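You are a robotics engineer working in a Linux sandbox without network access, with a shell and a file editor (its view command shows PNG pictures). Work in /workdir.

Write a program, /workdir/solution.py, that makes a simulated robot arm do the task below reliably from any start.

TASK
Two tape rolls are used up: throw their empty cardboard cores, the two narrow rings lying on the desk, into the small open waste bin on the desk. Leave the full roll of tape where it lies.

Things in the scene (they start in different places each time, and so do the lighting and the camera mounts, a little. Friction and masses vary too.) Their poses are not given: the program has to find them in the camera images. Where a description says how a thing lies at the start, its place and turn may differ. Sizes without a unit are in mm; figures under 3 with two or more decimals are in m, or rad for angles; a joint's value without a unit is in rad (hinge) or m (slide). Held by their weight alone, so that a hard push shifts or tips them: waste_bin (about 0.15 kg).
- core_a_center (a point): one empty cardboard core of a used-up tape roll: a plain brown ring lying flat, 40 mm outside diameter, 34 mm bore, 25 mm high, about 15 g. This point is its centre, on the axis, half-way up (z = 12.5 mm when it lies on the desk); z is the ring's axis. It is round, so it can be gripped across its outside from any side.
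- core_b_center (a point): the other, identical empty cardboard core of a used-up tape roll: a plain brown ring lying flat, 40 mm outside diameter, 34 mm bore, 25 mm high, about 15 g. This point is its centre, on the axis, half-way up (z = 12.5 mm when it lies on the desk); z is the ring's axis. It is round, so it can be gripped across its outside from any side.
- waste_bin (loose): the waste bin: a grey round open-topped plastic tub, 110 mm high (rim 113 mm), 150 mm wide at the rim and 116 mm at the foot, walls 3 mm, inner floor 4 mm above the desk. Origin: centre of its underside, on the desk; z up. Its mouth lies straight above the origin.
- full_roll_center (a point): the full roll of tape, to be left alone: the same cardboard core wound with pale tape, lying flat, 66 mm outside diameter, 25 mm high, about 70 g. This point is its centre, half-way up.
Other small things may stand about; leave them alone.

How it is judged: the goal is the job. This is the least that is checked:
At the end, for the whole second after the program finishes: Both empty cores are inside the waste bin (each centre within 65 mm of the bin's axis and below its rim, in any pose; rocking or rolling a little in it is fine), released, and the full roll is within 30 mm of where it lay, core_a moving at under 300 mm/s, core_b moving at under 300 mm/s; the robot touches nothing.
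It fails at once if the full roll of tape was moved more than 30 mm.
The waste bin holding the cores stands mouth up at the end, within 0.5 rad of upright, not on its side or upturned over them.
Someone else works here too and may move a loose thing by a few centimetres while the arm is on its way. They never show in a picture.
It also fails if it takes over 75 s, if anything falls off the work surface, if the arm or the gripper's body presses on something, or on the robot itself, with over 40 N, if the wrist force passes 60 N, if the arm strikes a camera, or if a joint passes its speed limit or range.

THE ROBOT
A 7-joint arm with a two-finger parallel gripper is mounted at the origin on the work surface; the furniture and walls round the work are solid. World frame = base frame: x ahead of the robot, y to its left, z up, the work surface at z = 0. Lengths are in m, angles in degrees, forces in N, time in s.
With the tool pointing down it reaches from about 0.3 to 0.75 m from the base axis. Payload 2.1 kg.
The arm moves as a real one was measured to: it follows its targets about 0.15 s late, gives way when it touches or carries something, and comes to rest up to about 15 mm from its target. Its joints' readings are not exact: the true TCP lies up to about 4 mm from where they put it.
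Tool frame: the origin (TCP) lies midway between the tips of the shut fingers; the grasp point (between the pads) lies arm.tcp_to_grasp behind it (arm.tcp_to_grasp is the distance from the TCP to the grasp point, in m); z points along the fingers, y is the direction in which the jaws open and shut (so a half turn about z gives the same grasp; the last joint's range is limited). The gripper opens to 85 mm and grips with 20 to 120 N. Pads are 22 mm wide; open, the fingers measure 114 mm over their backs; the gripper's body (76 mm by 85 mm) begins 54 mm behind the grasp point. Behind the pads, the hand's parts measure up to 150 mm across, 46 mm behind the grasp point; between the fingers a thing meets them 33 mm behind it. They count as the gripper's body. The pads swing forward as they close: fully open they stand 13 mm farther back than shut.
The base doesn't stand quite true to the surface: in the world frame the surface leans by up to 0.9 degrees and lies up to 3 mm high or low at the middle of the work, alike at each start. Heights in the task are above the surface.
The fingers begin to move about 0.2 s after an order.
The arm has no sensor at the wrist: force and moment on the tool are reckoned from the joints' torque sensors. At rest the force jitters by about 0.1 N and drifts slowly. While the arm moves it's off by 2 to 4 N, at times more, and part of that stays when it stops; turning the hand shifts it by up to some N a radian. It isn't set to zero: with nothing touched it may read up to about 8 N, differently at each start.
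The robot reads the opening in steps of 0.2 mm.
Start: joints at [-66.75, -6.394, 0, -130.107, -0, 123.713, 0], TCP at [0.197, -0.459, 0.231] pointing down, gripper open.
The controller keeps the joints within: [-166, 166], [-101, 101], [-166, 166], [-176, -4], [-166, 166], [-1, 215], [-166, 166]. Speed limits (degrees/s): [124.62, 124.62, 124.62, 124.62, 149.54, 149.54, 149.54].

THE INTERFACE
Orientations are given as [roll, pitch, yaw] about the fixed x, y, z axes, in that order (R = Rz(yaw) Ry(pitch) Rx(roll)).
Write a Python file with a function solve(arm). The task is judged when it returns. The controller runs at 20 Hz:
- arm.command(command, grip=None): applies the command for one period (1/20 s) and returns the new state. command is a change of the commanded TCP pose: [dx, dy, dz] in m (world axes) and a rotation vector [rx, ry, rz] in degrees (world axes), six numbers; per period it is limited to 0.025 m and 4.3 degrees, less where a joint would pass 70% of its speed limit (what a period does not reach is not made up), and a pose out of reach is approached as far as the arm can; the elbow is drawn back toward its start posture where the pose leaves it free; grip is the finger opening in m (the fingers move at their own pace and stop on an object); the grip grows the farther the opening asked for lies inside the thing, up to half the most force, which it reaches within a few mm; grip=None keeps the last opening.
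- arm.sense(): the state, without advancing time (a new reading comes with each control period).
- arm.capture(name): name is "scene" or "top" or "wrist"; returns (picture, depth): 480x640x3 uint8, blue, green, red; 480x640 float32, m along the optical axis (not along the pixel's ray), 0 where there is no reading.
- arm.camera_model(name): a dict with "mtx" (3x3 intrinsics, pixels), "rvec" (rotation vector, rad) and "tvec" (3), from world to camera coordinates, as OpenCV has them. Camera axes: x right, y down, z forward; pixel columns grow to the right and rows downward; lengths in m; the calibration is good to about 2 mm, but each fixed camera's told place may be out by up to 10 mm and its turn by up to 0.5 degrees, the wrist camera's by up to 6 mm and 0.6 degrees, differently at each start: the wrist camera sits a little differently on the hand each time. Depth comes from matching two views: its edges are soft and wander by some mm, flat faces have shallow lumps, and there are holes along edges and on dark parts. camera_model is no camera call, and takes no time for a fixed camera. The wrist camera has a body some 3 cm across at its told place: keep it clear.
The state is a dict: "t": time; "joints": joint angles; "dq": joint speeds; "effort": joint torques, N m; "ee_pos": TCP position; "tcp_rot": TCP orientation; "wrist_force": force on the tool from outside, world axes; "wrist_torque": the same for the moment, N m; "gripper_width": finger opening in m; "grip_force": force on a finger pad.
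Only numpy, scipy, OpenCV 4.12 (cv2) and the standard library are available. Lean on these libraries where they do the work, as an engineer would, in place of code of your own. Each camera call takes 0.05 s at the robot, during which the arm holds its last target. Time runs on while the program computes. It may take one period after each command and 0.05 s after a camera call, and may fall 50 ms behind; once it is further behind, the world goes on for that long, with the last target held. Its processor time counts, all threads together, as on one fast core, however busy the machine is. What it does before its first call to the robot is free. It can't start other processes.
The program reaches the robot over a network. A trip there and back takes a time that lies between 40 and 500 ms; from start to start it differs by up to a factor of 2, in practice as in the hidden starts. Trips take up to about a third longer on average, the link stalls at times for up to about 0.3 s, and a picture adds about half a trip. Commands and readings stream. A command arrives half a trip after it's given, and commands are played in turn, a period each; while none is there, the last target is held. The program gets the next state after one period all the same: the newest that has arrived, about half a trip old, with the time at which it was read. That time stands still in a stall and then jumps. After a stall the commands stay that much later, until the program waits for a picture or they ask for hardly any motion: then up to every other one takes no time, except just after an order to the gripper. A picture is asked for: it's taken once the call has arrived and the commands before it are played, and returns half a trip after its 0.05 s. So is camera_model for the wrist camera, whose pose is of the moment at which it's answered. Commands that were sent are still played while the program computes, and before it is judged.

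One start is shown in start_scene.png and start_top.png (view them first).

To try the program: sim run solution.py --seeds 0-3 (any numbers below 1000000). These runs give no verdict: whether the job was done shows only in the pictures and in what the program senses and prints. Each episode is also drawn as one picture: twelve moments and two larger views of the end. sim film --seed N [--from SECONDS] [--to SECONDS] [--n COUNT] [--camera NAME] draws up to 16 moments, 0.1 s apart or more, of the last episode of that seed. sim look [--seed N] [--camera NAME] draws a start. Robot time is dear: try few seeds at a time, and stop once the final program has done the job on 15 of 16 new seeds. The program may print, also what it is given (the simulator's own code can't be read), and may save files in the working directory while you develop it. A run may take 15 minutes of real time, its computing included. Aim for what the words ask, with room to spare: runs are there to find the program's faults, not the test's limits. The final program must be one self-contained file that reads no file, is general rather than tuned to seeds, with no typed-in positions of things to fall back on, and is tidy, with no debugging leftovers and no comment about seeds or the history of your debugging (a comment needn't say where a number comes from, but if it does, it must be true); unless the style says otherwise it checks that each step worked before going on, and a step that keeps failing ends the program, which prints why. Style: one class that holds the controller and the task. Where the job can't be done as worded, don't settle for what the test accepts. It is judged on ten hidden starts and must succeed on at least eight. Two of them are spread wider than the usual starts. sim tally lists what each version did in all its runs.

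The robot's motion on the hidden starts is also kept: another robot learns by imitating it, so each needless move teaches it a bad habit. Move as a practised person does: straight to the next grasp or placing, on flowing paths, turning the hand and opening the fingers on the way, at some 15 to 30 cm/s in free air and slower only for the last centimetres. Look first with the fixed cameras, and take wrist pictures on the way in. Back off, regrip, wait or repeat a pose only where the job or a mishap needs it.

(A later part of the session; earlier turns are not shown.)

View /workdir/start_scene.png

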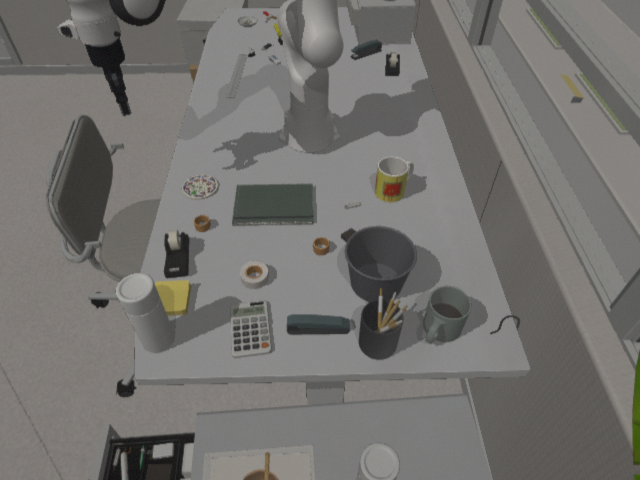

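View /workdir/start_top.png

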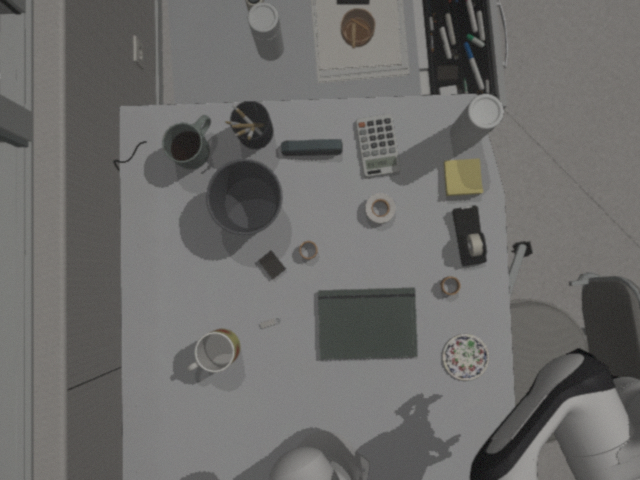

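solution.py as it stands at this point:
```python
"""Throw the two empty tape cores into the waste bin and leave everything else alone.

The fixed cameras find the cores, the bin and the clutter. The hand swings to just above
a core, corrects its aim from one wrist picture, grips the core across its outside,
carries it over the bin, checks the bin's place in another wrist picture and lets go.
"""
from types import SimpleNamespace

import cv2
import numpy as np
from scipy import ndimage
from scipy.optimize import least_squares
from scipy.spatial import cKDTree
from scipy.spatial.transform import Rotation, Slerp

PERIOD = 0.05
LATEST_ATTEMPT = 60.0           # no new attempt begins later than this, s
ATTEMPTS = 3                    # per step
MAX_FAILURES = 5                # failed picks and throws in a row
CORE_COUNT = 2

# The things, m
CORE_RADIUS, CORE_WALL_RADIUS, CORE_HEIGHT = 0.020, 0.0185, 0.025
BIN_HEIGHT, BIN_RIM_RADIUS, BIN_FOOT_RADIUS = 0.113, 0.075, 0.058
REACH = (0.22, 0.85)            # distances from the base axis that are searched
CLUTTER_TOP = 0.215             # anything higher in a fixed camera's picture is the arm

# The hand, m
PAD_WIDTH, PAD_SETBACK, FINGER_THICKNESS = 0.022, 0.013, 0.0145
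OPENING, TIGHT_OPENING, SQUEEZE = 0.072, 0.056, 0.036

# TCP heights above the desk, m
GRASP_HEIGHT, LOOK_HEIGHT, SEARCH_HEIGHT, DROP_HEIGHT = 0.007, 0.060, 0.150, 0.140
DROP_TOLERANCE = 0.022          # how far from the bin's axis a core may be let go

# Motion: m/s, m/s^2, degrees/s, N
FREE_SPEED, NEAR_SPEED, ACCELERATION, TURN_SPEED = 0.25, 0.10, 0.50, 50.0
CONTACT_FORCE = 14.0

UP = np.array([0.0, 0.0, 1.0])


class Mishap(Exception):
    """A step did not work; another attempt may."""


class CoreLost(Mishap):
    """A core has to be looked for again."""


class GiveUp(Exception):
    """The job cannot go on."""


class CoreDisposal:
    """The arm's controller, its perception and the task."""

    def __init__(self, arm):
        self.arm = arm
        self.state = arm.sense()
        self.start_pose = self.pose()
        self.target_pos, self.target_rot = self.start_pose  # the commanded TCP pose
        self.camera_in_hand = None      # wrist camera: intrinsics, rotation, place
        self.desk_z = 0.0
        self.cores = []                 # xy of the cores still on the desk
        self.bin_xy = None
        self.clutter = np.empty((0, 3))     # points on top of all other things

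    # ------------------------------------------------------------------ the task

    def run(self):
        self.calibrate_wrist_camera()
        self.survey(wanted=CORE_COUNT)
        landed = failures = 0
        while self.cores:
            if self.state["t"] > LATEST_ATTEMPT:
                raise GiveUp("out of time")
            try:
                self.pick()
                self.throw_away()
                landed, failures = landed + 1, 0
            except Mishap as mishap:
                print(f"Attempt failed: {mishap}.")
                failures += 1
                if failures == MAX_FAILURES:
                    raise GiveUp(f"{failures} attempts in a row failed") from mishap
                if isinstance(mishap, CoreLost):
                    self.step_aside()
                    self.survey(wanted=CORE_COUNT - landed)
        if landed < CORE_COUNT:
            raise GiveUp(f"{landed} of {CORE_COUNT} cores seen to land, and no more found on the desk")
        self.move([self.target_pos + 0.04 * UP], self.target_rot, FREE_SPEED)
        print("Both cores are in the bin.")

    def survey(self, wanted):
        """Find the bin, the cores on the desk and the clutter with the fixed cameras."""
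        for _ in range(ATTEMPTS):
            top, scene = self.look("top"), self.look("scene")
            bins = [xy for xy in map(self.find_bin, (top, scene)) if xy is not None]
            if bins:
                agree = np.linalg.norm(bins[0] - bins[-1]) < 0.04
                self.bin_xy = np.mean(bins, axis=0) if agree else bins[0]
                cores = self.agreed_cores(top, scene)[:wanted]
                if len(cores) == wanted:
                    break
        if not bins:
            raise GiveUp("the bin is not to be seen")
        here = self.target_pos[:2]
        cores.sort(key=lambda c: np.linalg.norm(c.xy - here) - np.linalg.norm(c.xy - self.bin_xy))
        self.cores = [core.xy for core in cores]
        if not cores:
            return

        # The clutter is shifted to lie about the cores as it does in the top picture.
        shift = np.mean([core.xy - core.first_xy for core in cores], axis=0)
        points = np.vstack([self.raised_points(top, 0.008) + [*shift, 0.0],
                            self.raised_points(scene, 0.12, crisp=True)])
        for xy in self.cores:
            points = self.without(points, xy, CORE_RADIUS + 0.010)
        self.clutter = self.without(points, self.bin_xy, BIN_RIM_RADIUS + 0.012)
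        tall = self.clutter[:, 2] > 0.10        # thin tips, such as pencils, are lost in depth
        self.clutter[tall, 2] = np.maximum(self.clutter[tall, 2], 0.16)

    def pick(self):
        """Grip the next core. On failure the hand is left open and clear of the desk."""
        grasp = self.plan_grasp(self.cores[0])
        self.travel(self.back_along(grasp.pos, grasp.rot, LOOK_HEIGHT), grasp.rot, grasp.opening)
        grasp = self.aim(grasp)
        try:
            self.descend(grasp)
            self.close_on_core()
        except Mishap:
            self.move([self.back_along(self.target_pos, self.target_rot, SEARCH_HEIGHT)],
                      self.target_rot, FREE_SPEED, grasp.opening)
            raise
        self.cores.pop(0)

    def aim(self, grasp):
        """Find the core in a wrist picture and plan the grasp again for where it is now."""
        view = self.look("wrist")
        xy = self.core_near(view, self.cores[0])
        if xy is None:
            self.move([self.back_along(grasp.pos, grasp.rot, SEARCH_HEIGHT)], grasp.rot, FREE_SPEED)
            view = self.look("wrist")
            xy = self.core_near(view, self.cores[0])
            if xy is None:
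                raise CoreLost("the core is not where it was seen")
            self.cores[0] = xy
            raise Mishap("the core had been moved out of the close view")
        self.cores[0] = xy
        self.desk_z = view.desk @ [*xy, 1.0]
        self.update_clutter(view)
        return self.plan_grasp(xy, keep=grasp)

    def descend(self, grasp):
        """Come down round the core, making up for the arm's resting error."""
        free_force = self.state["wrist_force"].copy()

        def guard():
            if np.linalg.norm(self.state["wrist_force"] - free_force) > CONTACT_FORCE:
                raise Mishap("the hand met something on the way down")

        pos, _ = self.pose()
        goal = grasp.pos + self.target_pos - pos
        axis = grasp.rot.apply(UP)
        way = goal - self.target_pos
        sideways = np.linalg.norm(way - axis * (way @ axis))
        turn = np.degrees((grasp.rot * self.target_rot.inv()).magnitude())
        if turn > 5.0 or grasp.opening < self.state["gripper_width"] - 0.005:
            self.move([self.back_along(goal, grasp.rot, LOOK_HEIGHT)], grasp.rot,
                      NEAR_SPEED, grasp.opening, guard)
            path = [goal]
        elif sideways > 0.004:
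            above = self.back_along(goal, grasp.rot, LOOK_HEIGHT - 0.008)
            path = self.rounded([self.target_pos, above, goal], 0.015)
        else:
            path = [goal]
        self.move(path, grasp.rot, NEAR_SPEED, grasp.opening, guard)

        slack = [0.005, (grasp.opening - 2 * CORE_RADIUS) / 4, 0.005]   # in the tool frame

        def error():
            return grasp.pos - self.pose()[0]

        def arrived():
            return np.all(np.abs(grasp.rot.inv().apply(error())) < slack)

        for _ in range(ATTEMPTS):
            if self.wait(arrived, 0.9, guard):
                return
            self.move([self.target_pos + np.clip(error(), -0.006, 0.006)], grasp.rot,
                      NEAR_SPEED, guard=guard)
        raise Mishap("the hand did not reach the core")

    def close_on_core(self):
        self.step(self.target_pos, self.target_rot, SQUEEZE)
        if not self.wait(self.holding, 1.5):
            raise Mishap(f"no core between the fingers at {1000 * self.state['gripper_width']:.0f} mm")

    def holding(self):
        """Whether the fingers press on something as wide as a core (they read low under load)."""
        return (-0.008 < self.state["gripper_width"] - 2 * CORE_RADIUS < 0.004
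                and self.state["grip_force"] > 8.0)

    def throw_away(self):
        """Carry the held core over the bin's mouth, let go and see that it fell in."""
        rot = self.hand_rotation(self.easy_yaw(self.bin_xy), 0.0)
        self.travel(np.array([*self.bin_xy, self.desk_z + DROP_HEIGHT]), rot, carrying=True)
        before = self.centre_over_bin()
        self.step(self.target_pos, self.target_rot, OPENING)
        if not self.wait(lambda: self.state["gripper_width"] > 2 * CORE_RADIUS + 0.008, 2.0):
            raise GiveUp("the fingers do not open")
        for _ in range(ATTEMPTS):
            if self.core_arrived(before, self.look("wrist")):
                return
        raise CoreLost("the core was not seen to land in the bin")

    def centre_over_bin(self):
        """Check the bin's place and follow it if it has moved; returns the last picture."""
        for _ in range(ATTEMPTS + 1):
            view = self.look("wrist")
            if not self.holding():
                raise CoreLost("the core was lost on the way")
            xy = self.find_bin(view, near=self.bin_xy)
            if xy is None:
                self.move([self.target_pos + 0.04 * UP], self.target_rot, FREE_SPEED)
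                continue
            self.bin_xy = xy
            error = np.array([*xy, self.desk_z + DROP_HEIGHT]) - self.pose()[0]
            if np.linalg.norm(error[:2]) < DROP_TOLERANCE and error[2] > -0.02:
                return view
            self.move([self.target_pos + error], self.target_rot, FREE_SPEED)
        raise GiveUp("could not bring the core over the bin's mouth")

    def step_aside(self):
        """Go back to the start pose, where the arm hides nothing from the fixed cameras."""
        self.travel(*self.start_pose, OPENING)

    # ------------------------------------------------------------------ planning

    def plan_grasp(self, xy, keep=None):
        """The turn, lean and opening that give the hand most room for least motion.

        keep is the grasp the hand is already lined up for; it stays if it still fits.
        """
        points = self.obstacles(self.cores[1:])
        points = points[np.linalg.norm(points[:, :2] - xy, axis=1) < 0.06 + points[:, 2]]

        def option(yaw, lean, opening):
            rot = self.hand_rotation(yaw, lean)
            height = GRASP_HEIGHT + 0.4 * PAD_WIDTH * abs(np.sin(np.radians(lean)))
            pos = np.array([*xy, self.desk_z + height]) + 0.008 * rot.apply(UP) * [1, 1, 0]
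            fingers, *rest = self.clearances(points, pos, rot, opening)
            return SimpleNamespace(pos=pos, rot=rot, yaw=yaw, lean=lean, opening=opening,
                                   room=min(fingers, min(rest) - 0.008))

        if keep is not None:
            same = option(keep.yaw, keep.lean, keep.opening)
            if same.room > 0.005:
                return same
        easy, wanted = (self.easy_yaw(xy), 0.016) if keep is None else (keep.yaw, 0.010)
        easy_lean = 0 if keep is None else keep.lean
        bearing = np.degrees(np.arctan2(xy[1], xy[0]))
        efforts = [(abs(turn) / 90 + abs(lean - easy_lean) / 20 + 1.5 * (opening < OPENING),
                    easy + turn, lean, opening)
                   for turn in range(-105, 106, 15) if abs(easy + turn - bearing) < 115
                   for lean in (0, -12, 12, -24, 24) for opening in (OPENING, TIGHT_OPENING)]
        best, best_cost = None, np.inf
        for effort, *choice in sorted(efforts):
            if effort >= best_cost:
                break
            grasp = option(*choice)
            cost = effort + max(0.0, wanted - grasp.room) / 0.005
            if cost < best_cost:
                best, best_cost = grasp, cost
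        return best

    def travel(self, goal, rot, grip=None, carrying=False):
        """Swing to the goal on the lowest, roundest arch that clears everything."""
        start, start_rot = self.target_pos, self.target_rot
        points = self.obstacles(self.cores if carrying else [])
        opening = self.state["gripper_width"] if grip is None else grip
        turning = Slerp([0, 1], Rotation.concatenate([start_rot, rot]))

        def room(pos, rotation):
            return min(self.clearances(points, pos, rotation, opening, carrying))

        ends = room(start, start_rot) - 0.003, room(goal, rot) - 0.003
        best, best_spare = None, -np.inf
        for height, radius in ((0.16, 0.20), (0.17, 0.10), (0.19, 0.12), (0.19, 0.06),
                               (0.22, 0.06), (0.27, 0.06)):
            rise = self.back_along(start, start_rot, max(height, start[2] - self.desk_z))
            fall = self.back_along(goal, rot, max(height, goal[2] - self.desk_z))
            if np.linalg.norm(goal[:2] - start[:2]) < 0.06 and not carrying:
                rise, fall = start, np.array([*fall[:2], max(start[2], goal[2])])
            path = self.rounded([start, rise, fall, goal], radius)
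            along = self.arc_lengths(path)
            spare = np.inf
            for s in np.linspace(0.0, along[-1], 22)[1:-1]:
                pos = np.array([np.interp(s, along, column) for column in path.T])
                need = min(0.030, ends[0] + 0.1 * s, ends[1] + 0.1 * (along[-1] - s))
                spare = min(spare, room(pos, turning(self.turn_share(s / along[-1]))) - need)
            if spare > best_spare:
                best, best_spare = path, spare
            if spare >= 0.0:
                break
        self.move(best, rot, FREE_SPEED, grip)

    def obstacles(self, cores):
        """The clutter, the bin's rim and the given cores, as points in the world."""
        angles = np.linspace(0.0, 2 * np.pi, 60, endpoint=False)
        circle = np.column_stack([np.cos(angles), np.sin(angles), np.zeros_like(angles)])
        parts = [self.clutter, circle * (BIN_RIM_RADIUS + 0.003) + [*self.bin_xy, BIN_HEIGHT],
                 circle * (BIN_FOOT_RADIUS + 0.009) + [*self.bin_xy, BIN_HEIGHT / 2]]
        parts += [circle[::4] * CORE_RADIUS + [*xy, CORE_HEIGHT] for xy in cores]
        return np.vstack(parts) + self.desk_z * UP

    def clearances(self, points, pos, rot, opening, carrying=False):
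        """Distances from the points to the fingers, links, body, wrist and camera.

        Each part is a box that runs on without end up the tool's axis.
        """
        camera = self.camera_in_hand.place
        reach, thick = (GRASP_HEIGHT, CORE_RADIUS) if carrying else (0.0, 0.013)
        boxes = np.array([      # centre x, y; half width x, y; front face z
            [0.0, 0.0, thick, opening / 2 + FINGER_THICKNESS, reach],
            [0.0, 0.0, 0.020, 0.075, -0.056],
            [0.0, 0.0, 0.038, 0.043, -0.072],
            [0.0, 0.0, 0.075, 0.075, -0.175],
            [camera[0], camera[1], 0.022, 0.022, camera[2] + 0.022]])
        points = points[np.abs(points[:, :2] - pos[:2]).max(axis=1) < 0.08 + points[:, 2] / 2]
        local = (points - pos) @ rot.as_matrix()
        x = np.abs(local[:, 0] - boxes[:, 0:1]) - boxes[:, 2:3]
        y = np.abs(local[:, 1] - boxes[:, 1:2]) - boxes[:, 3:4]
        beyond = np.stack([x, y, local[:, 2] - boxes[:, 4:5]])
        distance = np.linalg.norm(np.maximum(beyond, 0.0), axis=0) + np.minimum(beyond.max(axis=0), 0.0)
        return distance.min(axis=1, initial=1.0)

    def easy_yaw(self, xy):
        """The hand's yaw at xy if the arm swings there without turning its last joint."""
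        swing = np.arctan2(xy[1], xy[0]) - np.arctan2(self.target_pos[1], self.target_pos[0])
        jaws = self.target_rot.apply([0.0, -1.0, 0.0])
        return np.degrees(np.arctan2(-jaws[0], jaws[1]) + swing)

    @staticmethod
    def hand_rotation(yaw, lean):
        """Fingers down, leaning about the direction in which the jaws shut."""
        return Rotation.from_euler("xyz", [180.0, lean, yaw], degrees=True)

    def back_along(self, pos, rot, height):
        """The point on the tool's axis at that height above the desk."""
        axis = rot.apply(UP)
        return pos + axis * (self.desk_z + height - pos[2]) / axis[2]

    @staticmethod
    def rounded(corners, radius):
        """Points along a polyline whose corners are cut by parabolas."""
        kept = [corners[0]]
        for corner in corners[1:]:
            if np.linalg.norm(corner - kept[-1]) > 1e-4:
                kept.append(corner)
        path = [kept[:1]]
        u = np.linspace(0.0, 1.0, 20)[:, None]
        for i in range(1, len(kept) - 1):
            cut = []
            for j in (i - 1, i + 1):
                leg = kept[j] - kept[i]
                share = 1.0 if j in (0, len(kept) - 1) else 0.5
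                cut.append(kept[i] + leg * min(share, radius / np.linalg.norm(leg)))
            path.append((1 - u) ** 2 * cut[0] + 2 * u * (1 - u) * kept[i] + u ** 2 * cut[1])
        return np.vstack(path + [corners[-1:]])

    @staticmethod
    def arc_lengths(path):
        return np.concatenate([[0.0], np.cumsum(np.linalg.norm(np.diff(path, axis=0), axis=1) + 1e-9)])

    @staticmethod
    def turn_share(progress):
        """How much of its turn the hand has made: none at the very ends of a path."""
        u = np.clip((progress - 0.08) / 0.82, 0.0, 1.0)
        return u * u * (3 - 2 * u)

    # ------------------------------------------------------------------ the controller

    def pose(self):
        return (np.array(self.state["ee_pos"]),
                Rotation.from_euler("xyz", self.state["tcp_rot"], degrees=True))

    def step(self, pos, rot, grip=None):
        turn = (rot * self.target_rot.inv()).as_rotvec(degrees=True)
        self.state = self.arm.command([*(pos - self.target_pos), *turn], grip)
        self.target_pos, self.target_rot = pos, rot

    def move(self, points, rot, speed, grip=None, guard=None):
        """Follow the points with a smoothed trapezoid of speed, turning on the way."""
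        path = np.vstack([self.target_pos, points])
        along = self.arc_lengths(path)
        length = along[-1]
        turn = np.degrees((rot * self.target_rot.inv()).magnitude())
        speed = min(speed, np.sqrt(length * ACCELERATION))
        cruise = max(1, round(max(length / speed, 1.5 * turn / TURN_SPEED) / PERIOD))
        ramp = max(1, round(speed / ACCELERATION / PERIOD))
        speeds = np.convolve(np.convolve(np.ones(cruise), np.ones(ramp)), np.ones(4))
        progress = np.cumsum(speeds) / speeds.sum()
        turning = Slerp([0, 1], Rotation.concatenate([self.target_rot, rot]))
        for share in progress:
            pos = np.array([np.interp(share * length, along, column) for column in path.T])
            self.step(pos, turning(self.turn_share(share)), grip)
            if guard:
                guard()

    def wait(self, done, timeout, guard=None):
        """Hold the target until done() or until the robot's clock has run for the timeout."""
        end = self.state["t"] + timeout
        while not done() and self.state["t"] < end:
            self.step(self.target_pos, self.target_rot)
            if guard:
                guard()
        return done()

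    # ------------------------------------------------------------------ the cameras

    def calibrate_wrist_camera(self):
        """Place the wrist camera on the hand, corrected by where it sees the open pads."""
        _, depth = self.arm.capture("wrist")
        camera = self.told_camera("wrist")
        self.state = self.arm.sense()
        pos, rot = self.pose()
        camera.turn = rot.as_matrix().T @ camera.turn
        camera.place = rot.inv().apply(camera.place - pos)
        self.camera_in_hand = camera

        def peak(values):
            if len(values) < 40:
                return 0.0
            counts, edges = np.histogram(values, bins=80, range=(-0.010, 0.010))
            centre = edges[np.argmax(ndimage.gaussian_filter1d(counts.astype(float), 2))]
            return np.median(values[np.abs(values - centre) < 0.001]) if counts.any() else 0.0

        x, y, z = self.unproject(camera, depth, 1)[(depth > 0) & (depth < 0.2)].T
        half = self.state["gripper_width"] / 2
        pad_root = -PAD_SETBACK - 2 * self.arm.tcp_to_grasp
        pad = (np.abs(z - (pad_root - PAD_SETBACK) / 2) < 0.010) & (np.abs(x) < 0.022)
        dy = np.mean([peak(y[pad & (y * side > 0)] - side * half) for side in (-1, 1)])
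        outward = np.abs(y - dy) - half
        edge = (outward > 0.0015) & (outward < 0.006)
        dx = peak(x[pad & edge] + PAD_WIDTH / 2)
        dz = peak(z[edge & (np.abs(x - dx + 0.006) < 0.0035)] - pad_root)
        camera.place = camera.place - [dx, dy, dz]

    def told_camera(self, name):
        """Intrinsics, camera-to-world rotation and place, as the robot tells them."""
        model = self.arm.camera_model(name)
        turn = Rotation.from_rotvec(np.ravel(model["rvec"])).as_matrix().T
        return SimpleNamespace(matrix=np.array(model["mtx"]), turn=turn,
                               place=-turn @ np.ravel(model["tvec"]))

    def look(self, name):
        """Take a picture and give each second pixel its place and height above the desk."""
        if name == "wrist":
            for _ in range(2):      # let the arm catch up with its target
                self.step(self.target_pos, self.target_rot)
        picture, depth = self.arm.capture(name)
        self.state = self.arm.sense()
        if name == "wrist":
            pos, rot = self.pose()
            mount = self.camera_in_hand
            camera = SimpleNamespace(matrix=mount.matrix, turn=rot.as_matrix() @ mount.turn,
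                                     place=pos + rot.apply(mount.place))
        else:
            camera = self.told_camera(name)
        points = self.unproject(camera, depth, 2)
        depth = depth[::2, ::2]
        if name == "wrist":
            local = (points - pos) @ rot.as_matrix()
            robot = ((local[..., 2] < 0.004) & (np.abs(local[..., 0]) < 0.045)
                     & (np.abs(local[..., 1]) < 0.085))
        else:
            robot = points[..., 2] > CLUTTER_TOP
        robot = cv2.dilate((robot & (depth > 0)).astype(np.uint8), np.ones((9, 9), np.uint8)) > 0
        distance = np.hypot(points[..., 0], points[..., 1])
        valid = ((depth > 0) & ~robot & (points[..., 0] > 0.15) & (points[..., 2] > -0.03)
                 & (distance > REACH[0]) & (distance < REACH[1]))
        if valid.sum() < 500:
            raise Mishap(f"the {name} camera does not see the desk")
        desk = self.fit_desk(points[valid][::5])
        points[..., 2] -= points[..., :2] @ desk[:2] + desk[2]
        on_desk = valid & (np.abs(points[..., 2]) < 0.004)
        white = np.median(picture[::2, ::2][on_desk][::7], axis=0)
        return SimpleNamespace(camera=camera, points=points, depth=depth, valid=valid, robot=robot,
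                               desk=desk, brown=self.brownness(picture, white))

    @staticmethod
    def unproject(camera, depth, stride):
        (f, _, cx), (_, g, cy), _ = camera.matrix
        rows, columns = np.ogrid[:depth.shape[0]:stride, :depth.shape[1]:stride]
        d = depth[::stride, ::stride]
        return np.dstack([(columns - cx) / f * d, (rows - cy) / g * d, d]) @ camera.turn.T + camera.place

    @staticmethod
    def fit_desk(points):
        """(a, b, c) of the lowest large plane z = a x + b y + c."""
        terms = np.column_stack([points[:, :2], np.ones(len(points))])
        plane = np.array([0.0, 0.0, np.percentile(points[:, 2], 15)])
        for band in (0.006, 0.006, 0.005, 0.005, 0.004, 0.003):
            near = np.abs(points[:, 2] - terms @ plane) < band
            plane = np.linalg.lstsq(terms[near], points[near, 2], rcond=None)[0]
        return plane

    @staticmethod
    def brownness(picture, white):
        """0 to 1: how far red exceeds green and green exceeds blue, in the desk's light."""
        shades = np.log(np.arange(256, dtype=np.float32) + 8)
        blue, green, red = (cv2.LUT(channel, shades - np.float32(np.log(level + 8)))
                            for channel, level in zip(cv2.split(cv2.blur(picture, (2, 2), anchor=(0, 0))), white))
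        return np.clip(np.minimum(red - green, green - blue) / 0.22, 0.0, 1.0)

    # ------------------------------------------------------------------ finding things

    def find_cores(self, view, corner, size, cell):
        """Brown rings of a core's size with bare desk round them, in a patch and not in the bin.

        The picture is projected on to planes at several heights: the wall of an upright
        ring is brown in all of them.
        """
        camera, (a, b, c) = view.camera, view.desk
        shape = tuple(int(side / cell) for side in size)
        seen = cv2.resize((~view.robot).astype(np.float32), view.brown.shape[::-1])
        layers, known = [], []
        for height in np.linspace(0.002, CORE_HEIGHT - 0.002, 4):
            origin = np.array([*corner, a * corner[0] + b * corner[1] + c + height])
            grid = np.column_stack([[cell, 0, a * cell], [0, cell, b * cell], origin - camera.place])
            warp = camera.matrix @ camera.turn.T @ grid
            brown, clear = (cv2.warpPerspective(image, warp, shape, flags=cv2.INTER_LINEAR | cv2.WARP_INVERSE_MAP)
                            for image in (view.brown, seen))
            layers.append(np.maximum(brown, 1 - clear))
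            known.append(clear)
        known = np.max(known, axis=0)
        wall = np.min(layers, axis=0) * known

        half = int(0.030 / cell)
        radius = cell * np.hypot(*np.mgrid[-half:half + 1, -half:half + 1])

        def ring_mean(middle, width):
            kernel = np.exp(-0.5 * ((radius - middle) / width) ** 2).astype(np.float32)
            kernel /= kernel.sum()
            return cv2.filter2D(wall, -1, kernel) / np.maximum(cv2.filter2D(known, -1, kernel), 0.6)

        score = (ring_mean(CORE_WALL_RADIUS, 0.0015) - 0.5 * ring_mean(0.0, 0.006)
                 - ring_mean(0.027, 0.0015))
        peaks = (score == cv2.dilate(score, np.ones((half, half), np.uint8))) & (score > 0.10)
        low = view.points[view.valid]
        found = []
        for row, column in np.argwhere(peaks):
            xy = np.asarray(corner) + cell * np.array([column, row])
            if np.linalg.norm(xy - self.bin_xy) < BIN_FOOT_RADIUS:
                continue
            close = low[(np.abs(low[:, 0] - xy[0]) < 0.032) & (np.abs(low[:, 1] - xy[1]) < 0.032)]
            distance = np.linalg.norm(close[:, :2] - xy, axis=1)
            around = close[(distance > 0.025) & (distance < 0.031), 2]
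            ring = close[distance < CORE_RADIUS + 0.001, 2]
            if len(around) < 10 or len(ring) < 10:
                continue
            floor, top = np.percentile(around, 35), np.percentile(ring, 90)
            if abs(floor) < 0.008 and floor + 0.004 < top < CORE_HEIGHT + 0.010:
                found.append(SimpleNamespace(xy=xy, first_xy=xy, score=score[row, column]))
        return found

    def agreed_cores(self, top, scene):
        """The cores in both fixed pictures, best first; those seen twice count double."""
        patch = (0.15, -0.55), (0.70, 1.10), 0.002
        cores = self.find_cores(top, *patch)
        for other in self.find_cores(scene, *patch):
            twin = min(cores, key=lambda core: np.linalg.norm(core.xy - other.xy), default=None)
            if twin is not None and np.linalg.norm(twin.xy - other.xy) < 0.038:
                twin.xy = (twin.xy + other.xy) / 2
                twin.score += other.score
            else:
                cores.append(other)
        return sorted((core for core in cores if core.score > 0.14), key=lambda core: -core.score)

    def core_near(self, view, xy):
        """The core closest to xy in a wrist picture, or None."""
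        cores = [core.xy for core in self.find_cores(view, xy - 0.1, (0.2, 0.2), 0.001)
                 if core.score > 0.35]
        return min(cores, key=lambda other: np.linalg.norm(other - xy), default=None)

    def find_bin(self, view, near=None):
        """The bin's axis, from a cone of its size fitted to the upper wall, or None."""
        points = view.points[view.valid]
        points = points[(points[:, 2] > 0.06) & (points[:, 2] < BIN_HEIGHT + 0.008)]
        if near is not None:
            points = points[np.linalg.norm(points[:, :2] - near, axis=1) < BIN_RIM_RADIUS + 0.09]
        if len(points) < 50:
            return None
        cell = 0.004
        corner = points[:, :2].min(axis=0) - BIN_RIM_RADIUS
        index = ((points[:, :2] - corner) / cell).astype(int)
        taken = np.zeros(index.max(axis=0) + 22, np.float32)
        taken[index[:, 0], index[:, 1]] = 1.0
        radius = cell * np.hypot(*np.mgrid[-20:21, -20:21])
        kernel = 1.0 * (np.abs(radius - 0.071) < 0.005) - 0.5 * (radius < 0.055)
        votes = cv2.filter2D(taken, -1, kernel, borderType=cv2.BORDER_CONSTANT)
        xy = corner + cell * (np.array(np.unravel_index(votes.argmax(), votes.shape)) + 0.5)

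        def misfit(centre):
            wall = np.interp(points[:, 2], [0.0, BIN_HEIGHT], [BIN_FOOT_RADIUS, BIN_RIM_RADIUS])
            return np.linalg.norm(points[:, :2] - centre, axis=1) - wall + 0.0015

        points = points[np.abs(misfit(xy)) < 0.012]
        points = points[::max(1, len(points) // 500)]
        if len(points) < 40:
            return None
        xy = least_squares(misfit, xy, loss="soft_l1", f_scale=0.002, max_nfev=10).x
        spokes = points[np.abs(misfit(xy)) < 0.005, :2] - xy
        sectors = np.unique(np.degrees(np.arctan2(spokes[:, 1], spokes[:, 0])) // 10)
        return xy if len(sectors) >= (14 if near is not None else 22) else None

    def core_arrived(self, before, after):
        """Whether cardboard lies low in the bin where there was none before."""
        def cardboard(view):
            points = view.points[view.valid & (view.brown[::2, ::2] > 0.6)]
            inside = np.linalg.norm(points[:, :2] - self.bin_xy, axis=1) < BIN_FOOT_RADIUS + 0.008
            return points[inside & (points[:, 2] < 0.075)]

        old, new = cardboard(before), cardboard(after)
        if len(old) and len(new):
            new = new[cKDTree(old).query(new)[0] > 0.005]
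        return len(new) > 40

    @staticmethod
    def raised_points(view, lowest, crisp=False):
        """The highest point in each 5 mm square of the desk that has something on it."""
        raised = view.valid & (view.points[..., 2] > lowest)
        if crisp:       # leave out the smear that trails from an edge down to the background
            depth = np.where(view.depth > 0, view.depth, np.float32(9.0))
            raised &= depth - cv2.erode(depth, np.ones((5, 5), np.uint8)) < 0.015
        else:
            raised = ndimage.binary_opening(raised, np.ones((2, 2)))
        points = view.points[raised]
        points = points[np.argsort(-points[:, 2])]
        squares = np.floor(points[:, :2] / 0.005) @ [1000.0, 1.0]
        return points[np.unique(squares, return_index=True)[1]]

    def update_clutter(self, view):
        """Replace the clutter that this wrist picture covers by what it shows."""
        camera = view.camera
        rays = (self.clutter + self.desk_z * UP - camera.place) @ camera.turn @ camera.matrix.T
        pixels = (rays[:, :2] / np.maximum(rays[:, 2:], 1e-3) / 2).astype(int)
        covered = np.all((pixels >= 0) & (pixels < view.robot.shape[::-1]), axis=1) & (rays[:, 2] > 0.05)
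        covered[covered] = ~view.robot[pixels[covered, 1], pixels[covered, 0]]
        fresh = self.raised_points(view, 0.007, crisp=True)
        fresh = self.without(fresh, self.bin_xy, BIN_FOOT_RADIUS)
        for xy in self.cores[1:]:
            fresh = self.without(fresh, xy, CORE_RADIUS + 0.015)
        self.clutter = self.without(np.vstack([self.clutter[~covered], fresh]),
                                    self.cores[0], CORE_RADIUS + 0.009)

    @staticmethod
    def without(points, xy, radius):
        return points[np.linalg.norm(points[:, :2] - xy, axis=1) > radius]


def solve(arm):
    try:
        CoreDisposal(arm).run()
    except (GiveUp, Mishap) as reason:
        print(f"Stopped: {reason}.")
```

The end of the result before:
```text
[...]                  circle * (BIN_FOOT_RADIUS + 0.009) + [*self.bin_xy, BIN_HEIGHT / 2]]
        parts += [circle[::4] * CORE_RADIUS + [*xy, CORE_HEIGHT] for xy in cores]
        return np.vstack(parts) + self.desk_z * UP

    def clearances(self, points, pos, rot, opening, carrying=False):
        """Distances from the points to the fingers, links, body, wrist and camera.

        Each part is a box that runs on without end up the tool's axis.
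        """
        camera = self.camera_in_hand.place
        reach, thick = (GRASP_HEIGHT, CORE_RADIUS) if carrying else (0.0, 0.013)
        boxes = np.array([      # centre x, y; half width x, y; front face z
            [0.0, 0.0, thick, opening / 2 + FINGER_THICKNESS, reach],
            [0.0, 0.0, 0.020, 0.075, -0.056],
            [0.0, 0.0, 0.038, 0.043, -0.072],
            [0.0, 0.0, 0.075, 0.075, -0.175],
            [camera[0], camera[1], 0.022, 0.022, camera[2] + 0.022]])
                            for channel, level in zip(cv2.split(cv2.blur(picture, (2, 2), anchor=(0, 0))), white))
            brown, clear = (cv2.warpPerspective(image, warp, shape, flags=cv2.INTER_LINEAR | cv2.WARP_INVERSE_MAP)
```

```bash
cd /workdir; python3 - <<'E'
s=open('solution.py').read()
def r(x,y):
    global s
    assert s.count(x)==1,x
    s=s.replace(x,y)
r('''        blue, green, red = (cv2.LUT''','''        channels = cv2.split(cv2.blur(picture, (2, 2), anchor=(0, 0)))
        blue, green, red = (cv2.LUT''')
r("zip(cv2.split(cv2.blur(picture, (2, 2), anchor=(0, 0))), white))","zip(channels, white))")
r("flags=cv2.INTER_LINEAR | cv2.WARP_INVERSE_MAP)","flags=flags)")
r("        layers, known = [], []\n","        flags = cv2.INTER_LINEAR | cv2.WARP_INVERSE_MAP\n        layers, known = [], []\n")
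open('solution.py','w').write(s)
E
sim run solution.py --seeds 100-107
```

```text
seed 100: ran (18.84 s, 0.12 s of it while the program computed)
  peaks (forces smoothed over 0.04 s; joint_speed as a share of its limit): {'wrist_N': 4.82, 'joint_speed': 0.3}
  printed:
    Both cores are in the bin.
seed 101: ran (20.02 s, 0.11 s of it while the program computed)
  peaks (forces smoothed over 0.04 s; joint_speed as a share of its limit): {'wrist_N': 4.72, 'joint_speed': 0.41}
  printed:
    Both cores are in the bin.
seed 102: ran (18.58 s, 0.12 s of it while the program computed)
  peaks (forces smoothed over 0.04 s; joint_speed as a share of its limit): {'wrist_N': 4.34, 'joint_speed': 0.28}; upsets: ['core_a was moved 26 mm at 2.9 s']
  printed:
    Both cores are in the bin.
seed 103: ran (22.71 s, 0.08 s of it while the program computed)
  peaks (forces smoothed over 0.04 s; joint_speed as a share of its limit): {'wrist_N': 4.43, 'joint_speed': 0.32}; upsets: ['core_a was moved 18 mm at 2.6 s']
  printed:
    Both cores are in the bin.
seed 104: ran (18.02 s, 0.11 s of it while the program computed)
  peaks (forces smoothed over 0.04 s; joint_speed as a share of its limit): {'wrist_N': 4.42, 'joint_speed': 0.65}
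  printed:
    Both cores are in the bin.
seed 105: ran (19.16 s, 0.11 s of it while the program computed)
  peaks (forces smoothed over 0.04 s; joint_speed as a share of its limit): {'wrist_N': 5.4, 'joint_speed': 0.28}; upsets: ['core_a was moved 29 mm at 3.2 s']
  printed:
    Both cores are in the bin.
seed 106: ran (19.77 s, 0.11 s of it while the program computed)
  peaks (forces smoothed over 0.04 s; joint_speed as a share of its limit): {'wrist_N': 4.88, 'joint_speed': 0.44}
  printed:
    Both cores are in the bin.
seed 107: ran (17.84 s, 0.11 s of it while the program computed)
  peaks (forces smoothed over 0.04 s; joint_speed as a share of its limit): {'wrist_N': 4.29, 'joint_speed': 0.3}
  printed:
    Both cores are in the bin.
seed 100 drawn, picture: /workdir/pics/film_27_100.png
seed 101 drawn, picture: /workdir/pics/film_27_101.png
seed 102 drawn, picture: /workdir/pics/film_27_102.png
seed 103 drawn, picture: /workdir/pics/film_27_103.png
seed 104 drawn, picture: /workdir/pics/film_27_104.png
seed 105 drawn, picture: /workdir/pics/film_27_105.png
seed 106 drawn, picture: /workdir/pics/film_27_106.png
seed 107 drawn, picture: /workdir/pics/film_27_107.png
8 run
```

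```bash
cd /workdir; cat > ends.py <<'E'
import sys,glob,cv2,numpy as np,subprocess
T=[]
for s in range(int(sys.argv[1]),int(sys.argv[2])+1):
    f=cv2.imread(sorted(glob.glob(f'pics/film_*_{s}.png'))[-1])
    st=cv2.imread(subprocess.run(f'sim look --seed {s} --camera top',shell=True,capture_output=True,text=True).stdout.split()[-1])
    st=cv2.resize(st,(600,450))[70:390,80:500];e=f[675:,600:][70:390,80:500]
    w=cv2.resize(f[675:,:600][:,130:530],(200,225));w=np.pad(w,((0,95),(0,0),(0,0)))
    cv2.putText(w,str(s),(10,280),0,1,(0,255,255),2)
    T.append(np.hstack([st,e,w]))
cv2.imwrite('m.png',np.vstack([np.hstack(T[i:i+2]) for i in range(0,len(T),2)]))
E
python3 ends.py 100 107
```

View /workdir/m.png

View /workdir/pics/film_27_103.png

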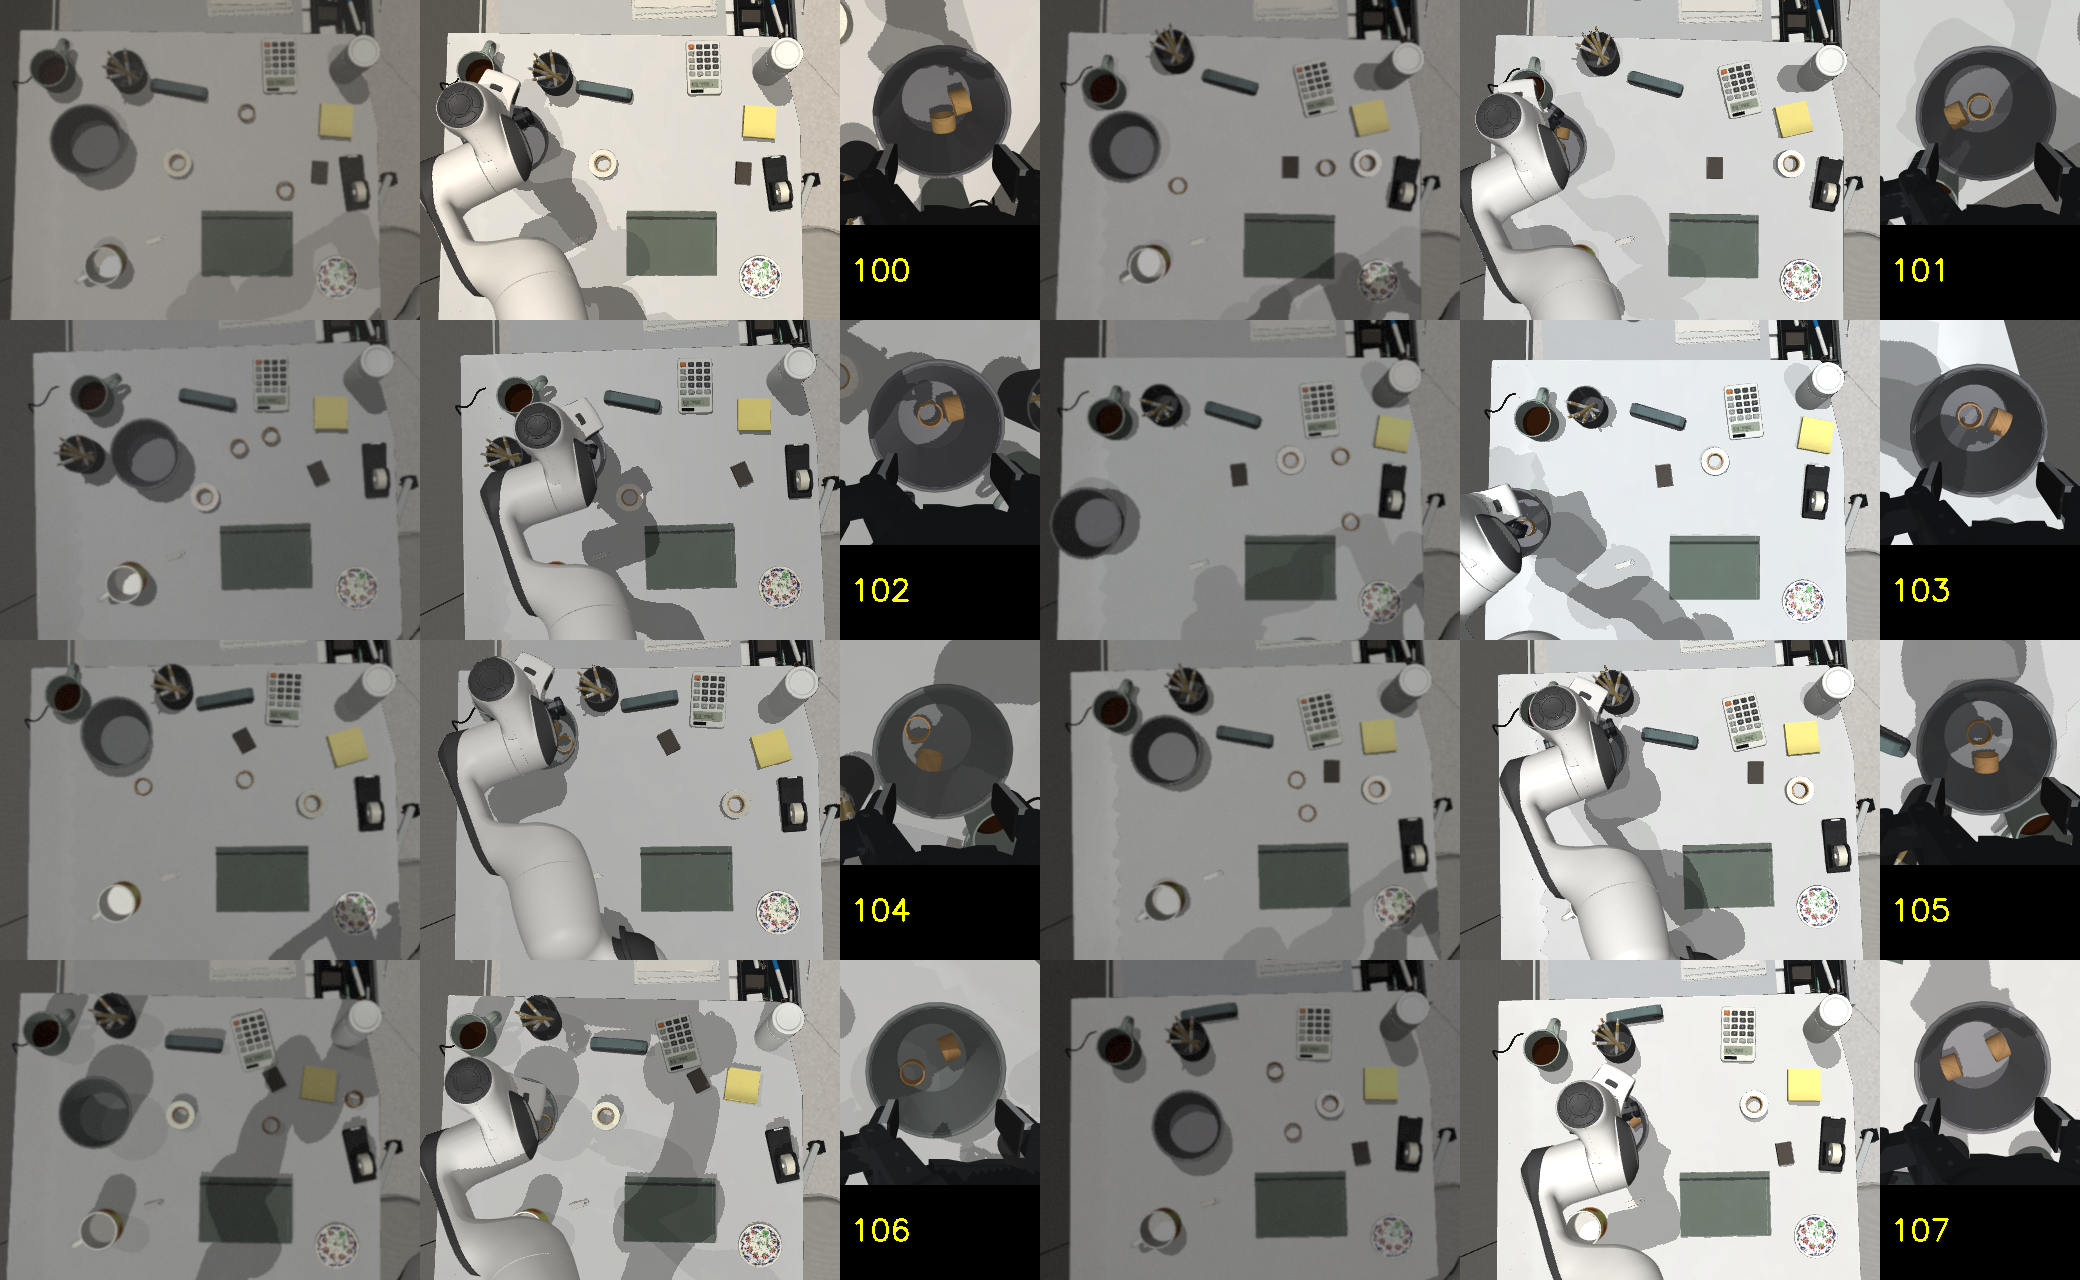

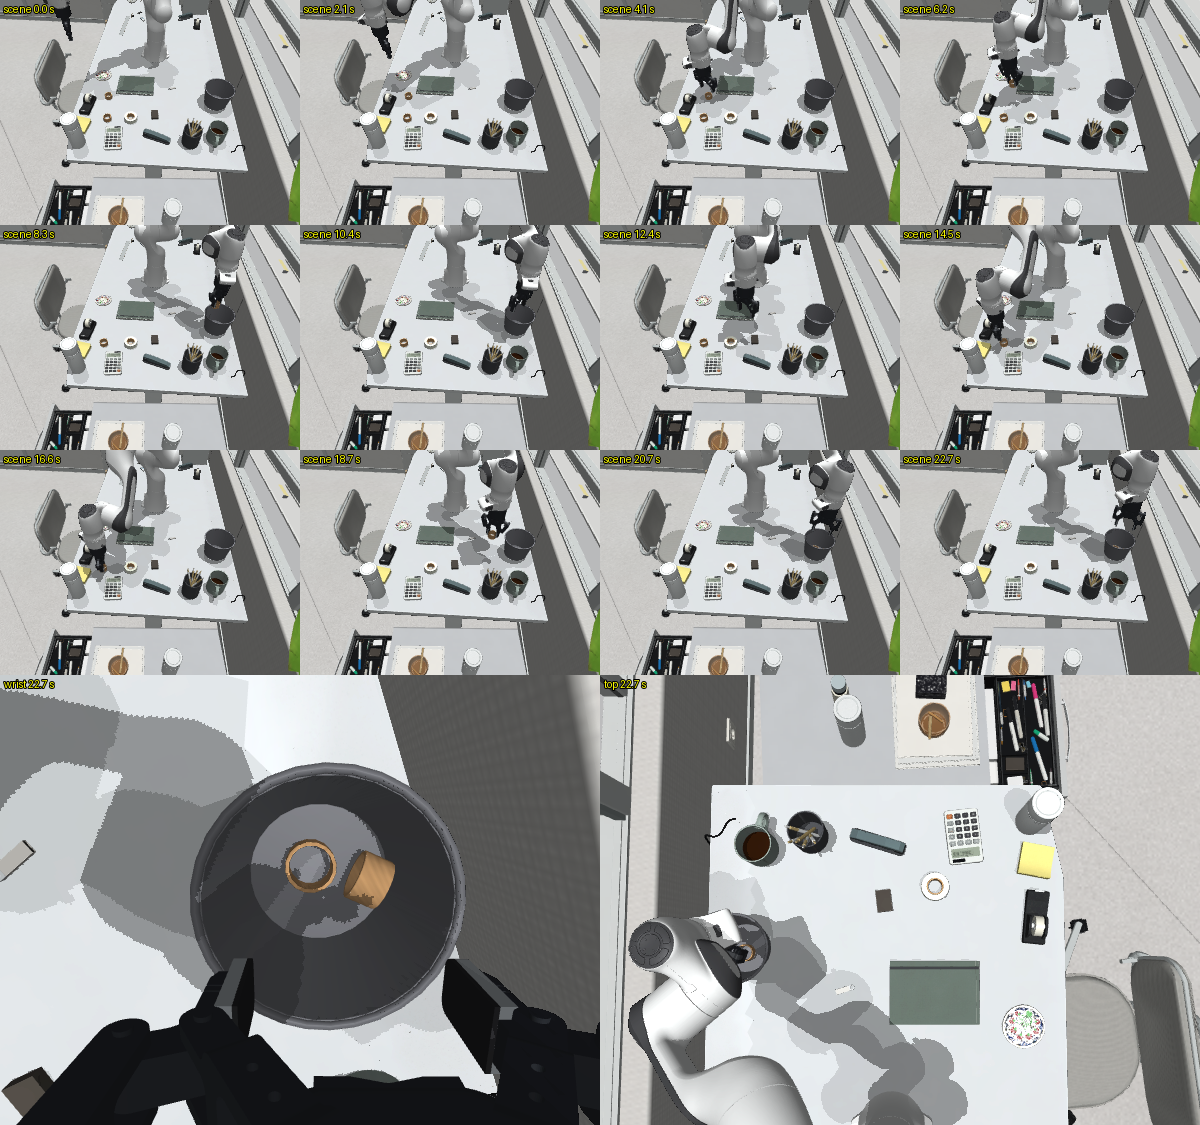

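```bash
cd /workdir; sim run solution.py --seeds 108-115 | grep -v drawn; python3 ends.py 108 115; sim tally
```

View /workdir/m.png

```text
seed 108: ran (21.38 s, 0.06 s of it while the program computed)
  peaks (forces smoothed over 0.04 s; joint_speed as a share of its limit): {'wrist_N': 4.46, 'joint_speed': 0.28}; upsets: ['core_a was moved 27 mm at 3.1 s']
  printed:
    Both cores are in the bin.
seed 109: ran (23.46 s, 0.07 s of it while the program computed)
  peaks (forces smoothed over 0.04 s; joint_speed as a share of its limit): {'wrist_N': 3.7, 'joint_speed': 0.26}
  printed:
    Both cores are in the bin.
seed 110: ran (20.75 s, 0.12 s of it while the program computed)
  peaks (forces smoothed over 0.04 s; joint_speed as a share of its limit): {'wrist_N': 4.15, 'joint_speed': 0.31}
  printed:
    Both cores are in the bin.
seed 111: ran (21.41 s, 0.12 s of it while the program computed)
  peaks (forces smoothed over 0.04 s; joint_speed as a share of its limit): {'wrist_N': 4.41, 'joint_speed': 0.29}
  printed:
    Both cores are in the bin.
seed 112: ran (19.82 s, 0.07 s of it while the program computed)
  peaks (forces smoothed over 0.04 s; joint_speed as a share of its limit): {'wrist_N': 4.26, 'joint_speed': 0.32}
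  printed:
    Both cores are in the bin.
seed 113: ran (19.8 s, 0.1 s of it while the program computed)
  peaks (forces smoothed over 0.04 s; joint_speed as a share of its limit): {'wrist_N': 5.27, 'joint_speed': 0.52}
  printed:
    Both cores are in the bin.
seed 114: ran (20.58 s, 0.09 s of it while the program computed)
  peaks (forces smoothed over 0.04 s; joint_speed as a share of its limit): {'wrist_N': 4.82, 'joint_speed': 0.3}
  printed:
    Both cores are in the bin.
seed 115: ran (19.6 s, 0.09 s of it while the program computed)
  peaks (forces smoothed over 0.04 s; joint_speed as a share of its limit): {'wrist_N': 3.87, 'joint_speed': 0.37}
  printed:
    Both cores are in the bin.
8 run
version 1, probe.py: 6 runs, on seeds 1-6; peak wrist force 0 N, highest fall 0 mm
version 2, probe2.py: 1 runs, on seeds 3; peak wrist force 2 N, highest fall 0 mm
version 3, dev.py: 2 runs, on seeds 3-4; peak wrist force 8 N, highest fall 0 mm
version 4, dev.py: 2 runs, on seeds 3-4; peak wrist force 4 N, highest fall 98 mm
version 5, dev.py: 6 runs, on seeds 6-11; peak wrist force 5 N, highest fall 100 mm
version 6, dev.py: 1 runs, on seeds 12; peak wrist force 3 N, highest fall 97 mm
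version 7, dev.py: 1 runs, on seeds 13; peak wrist force 11 N, highest fall 95 mm
version 8, solution.py as it stands: 16 runs, on seeds 100-115; peak wrist force 5 N, highest fall 109 mm
```

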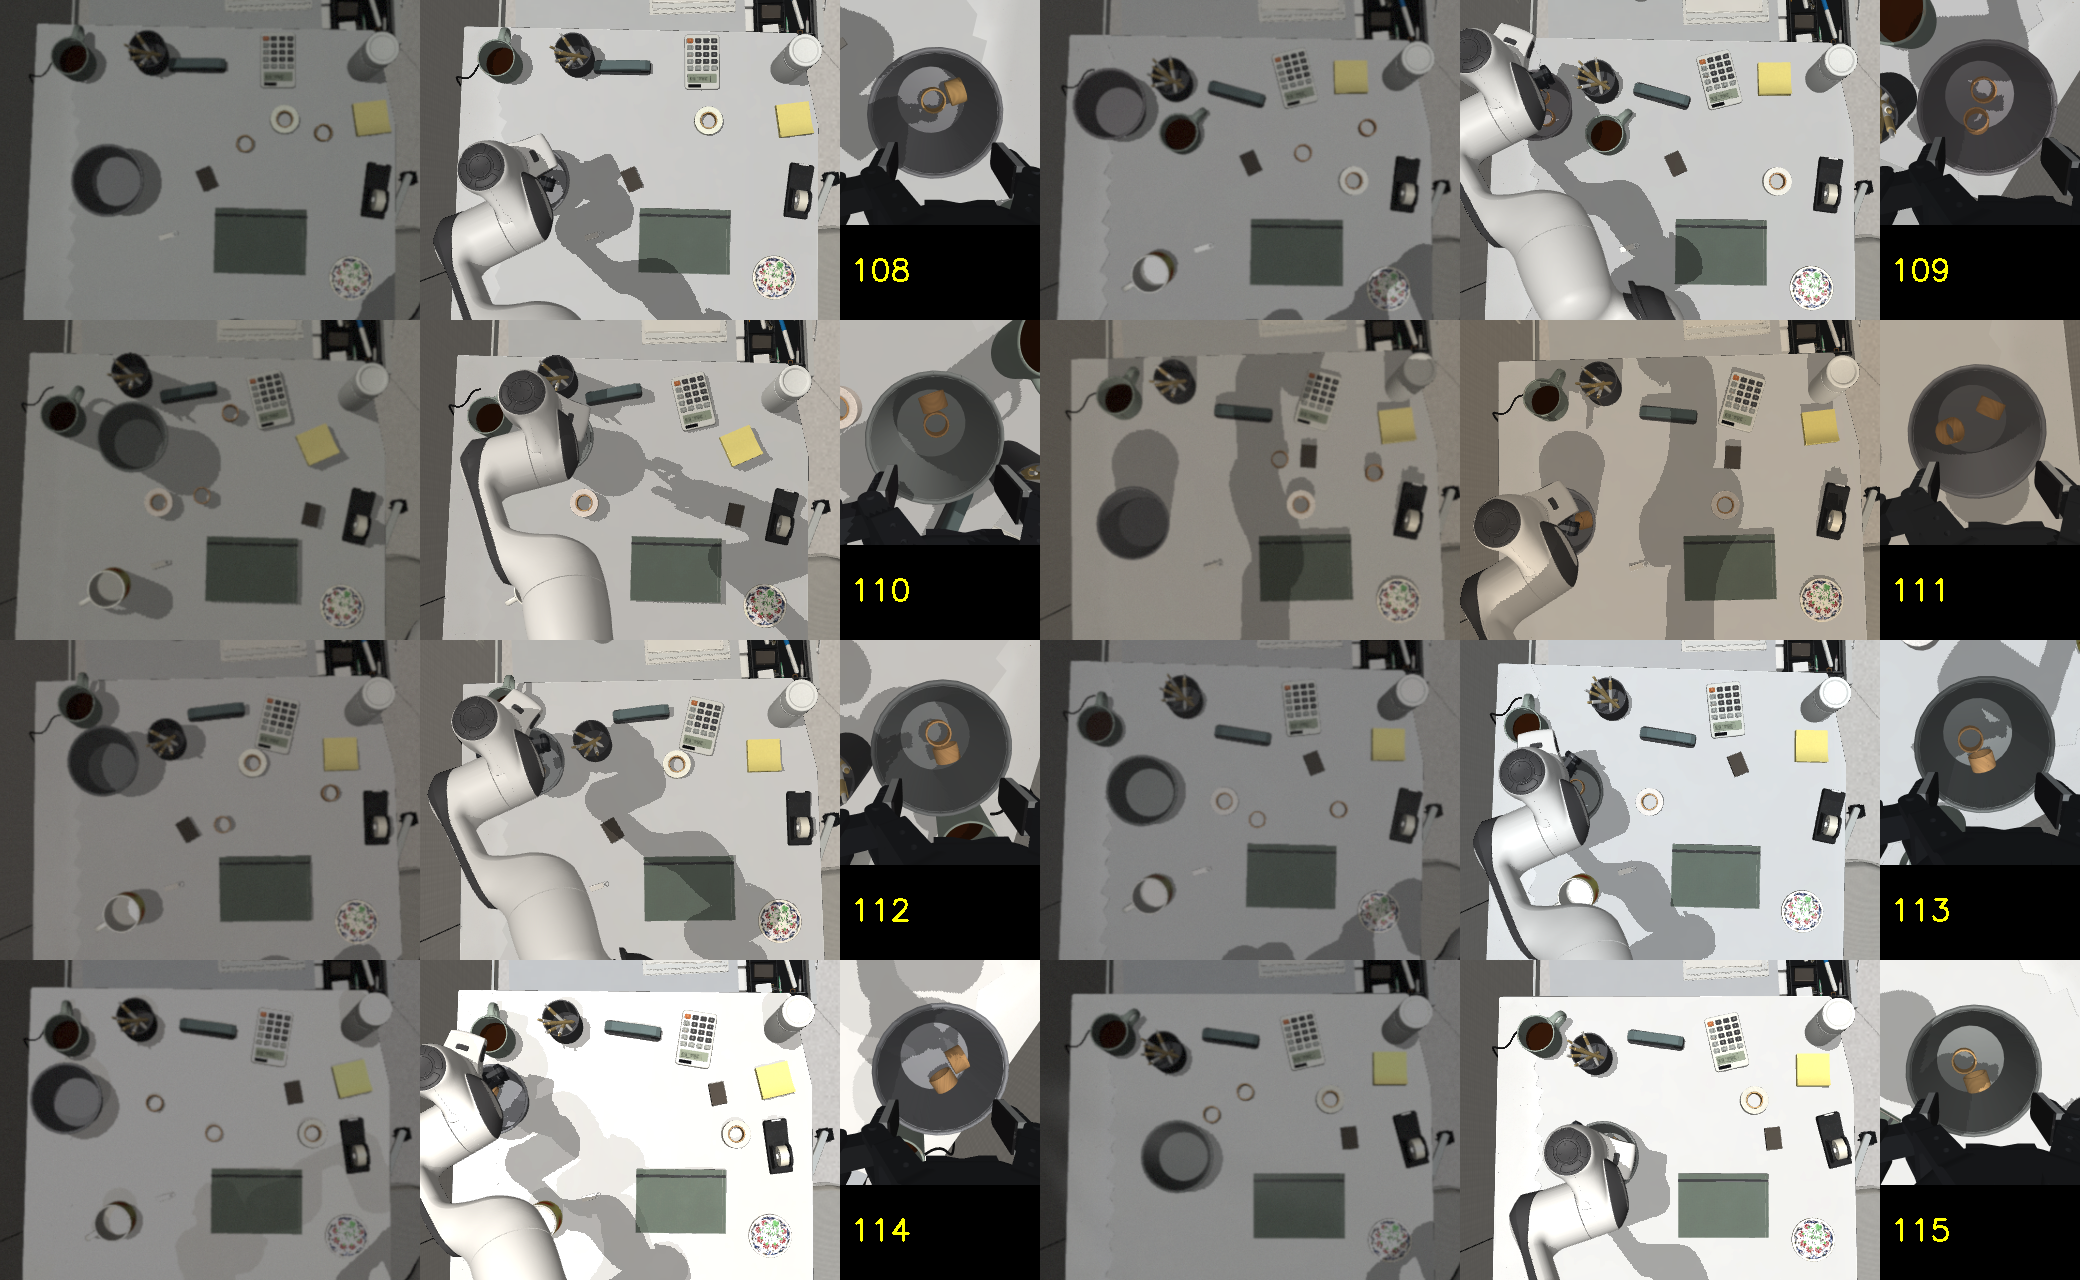

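```bash
cd /workdir; rm -rf data __pycache__ m.png v.py v2.py v3.py v4.py t.py tr.py pl.py rp.py off.py ends.py tail.py fault.py dev.py probe.py probe2.py; ls
```

```text
pics
solution.py
start_scene.png
start_top.png
```

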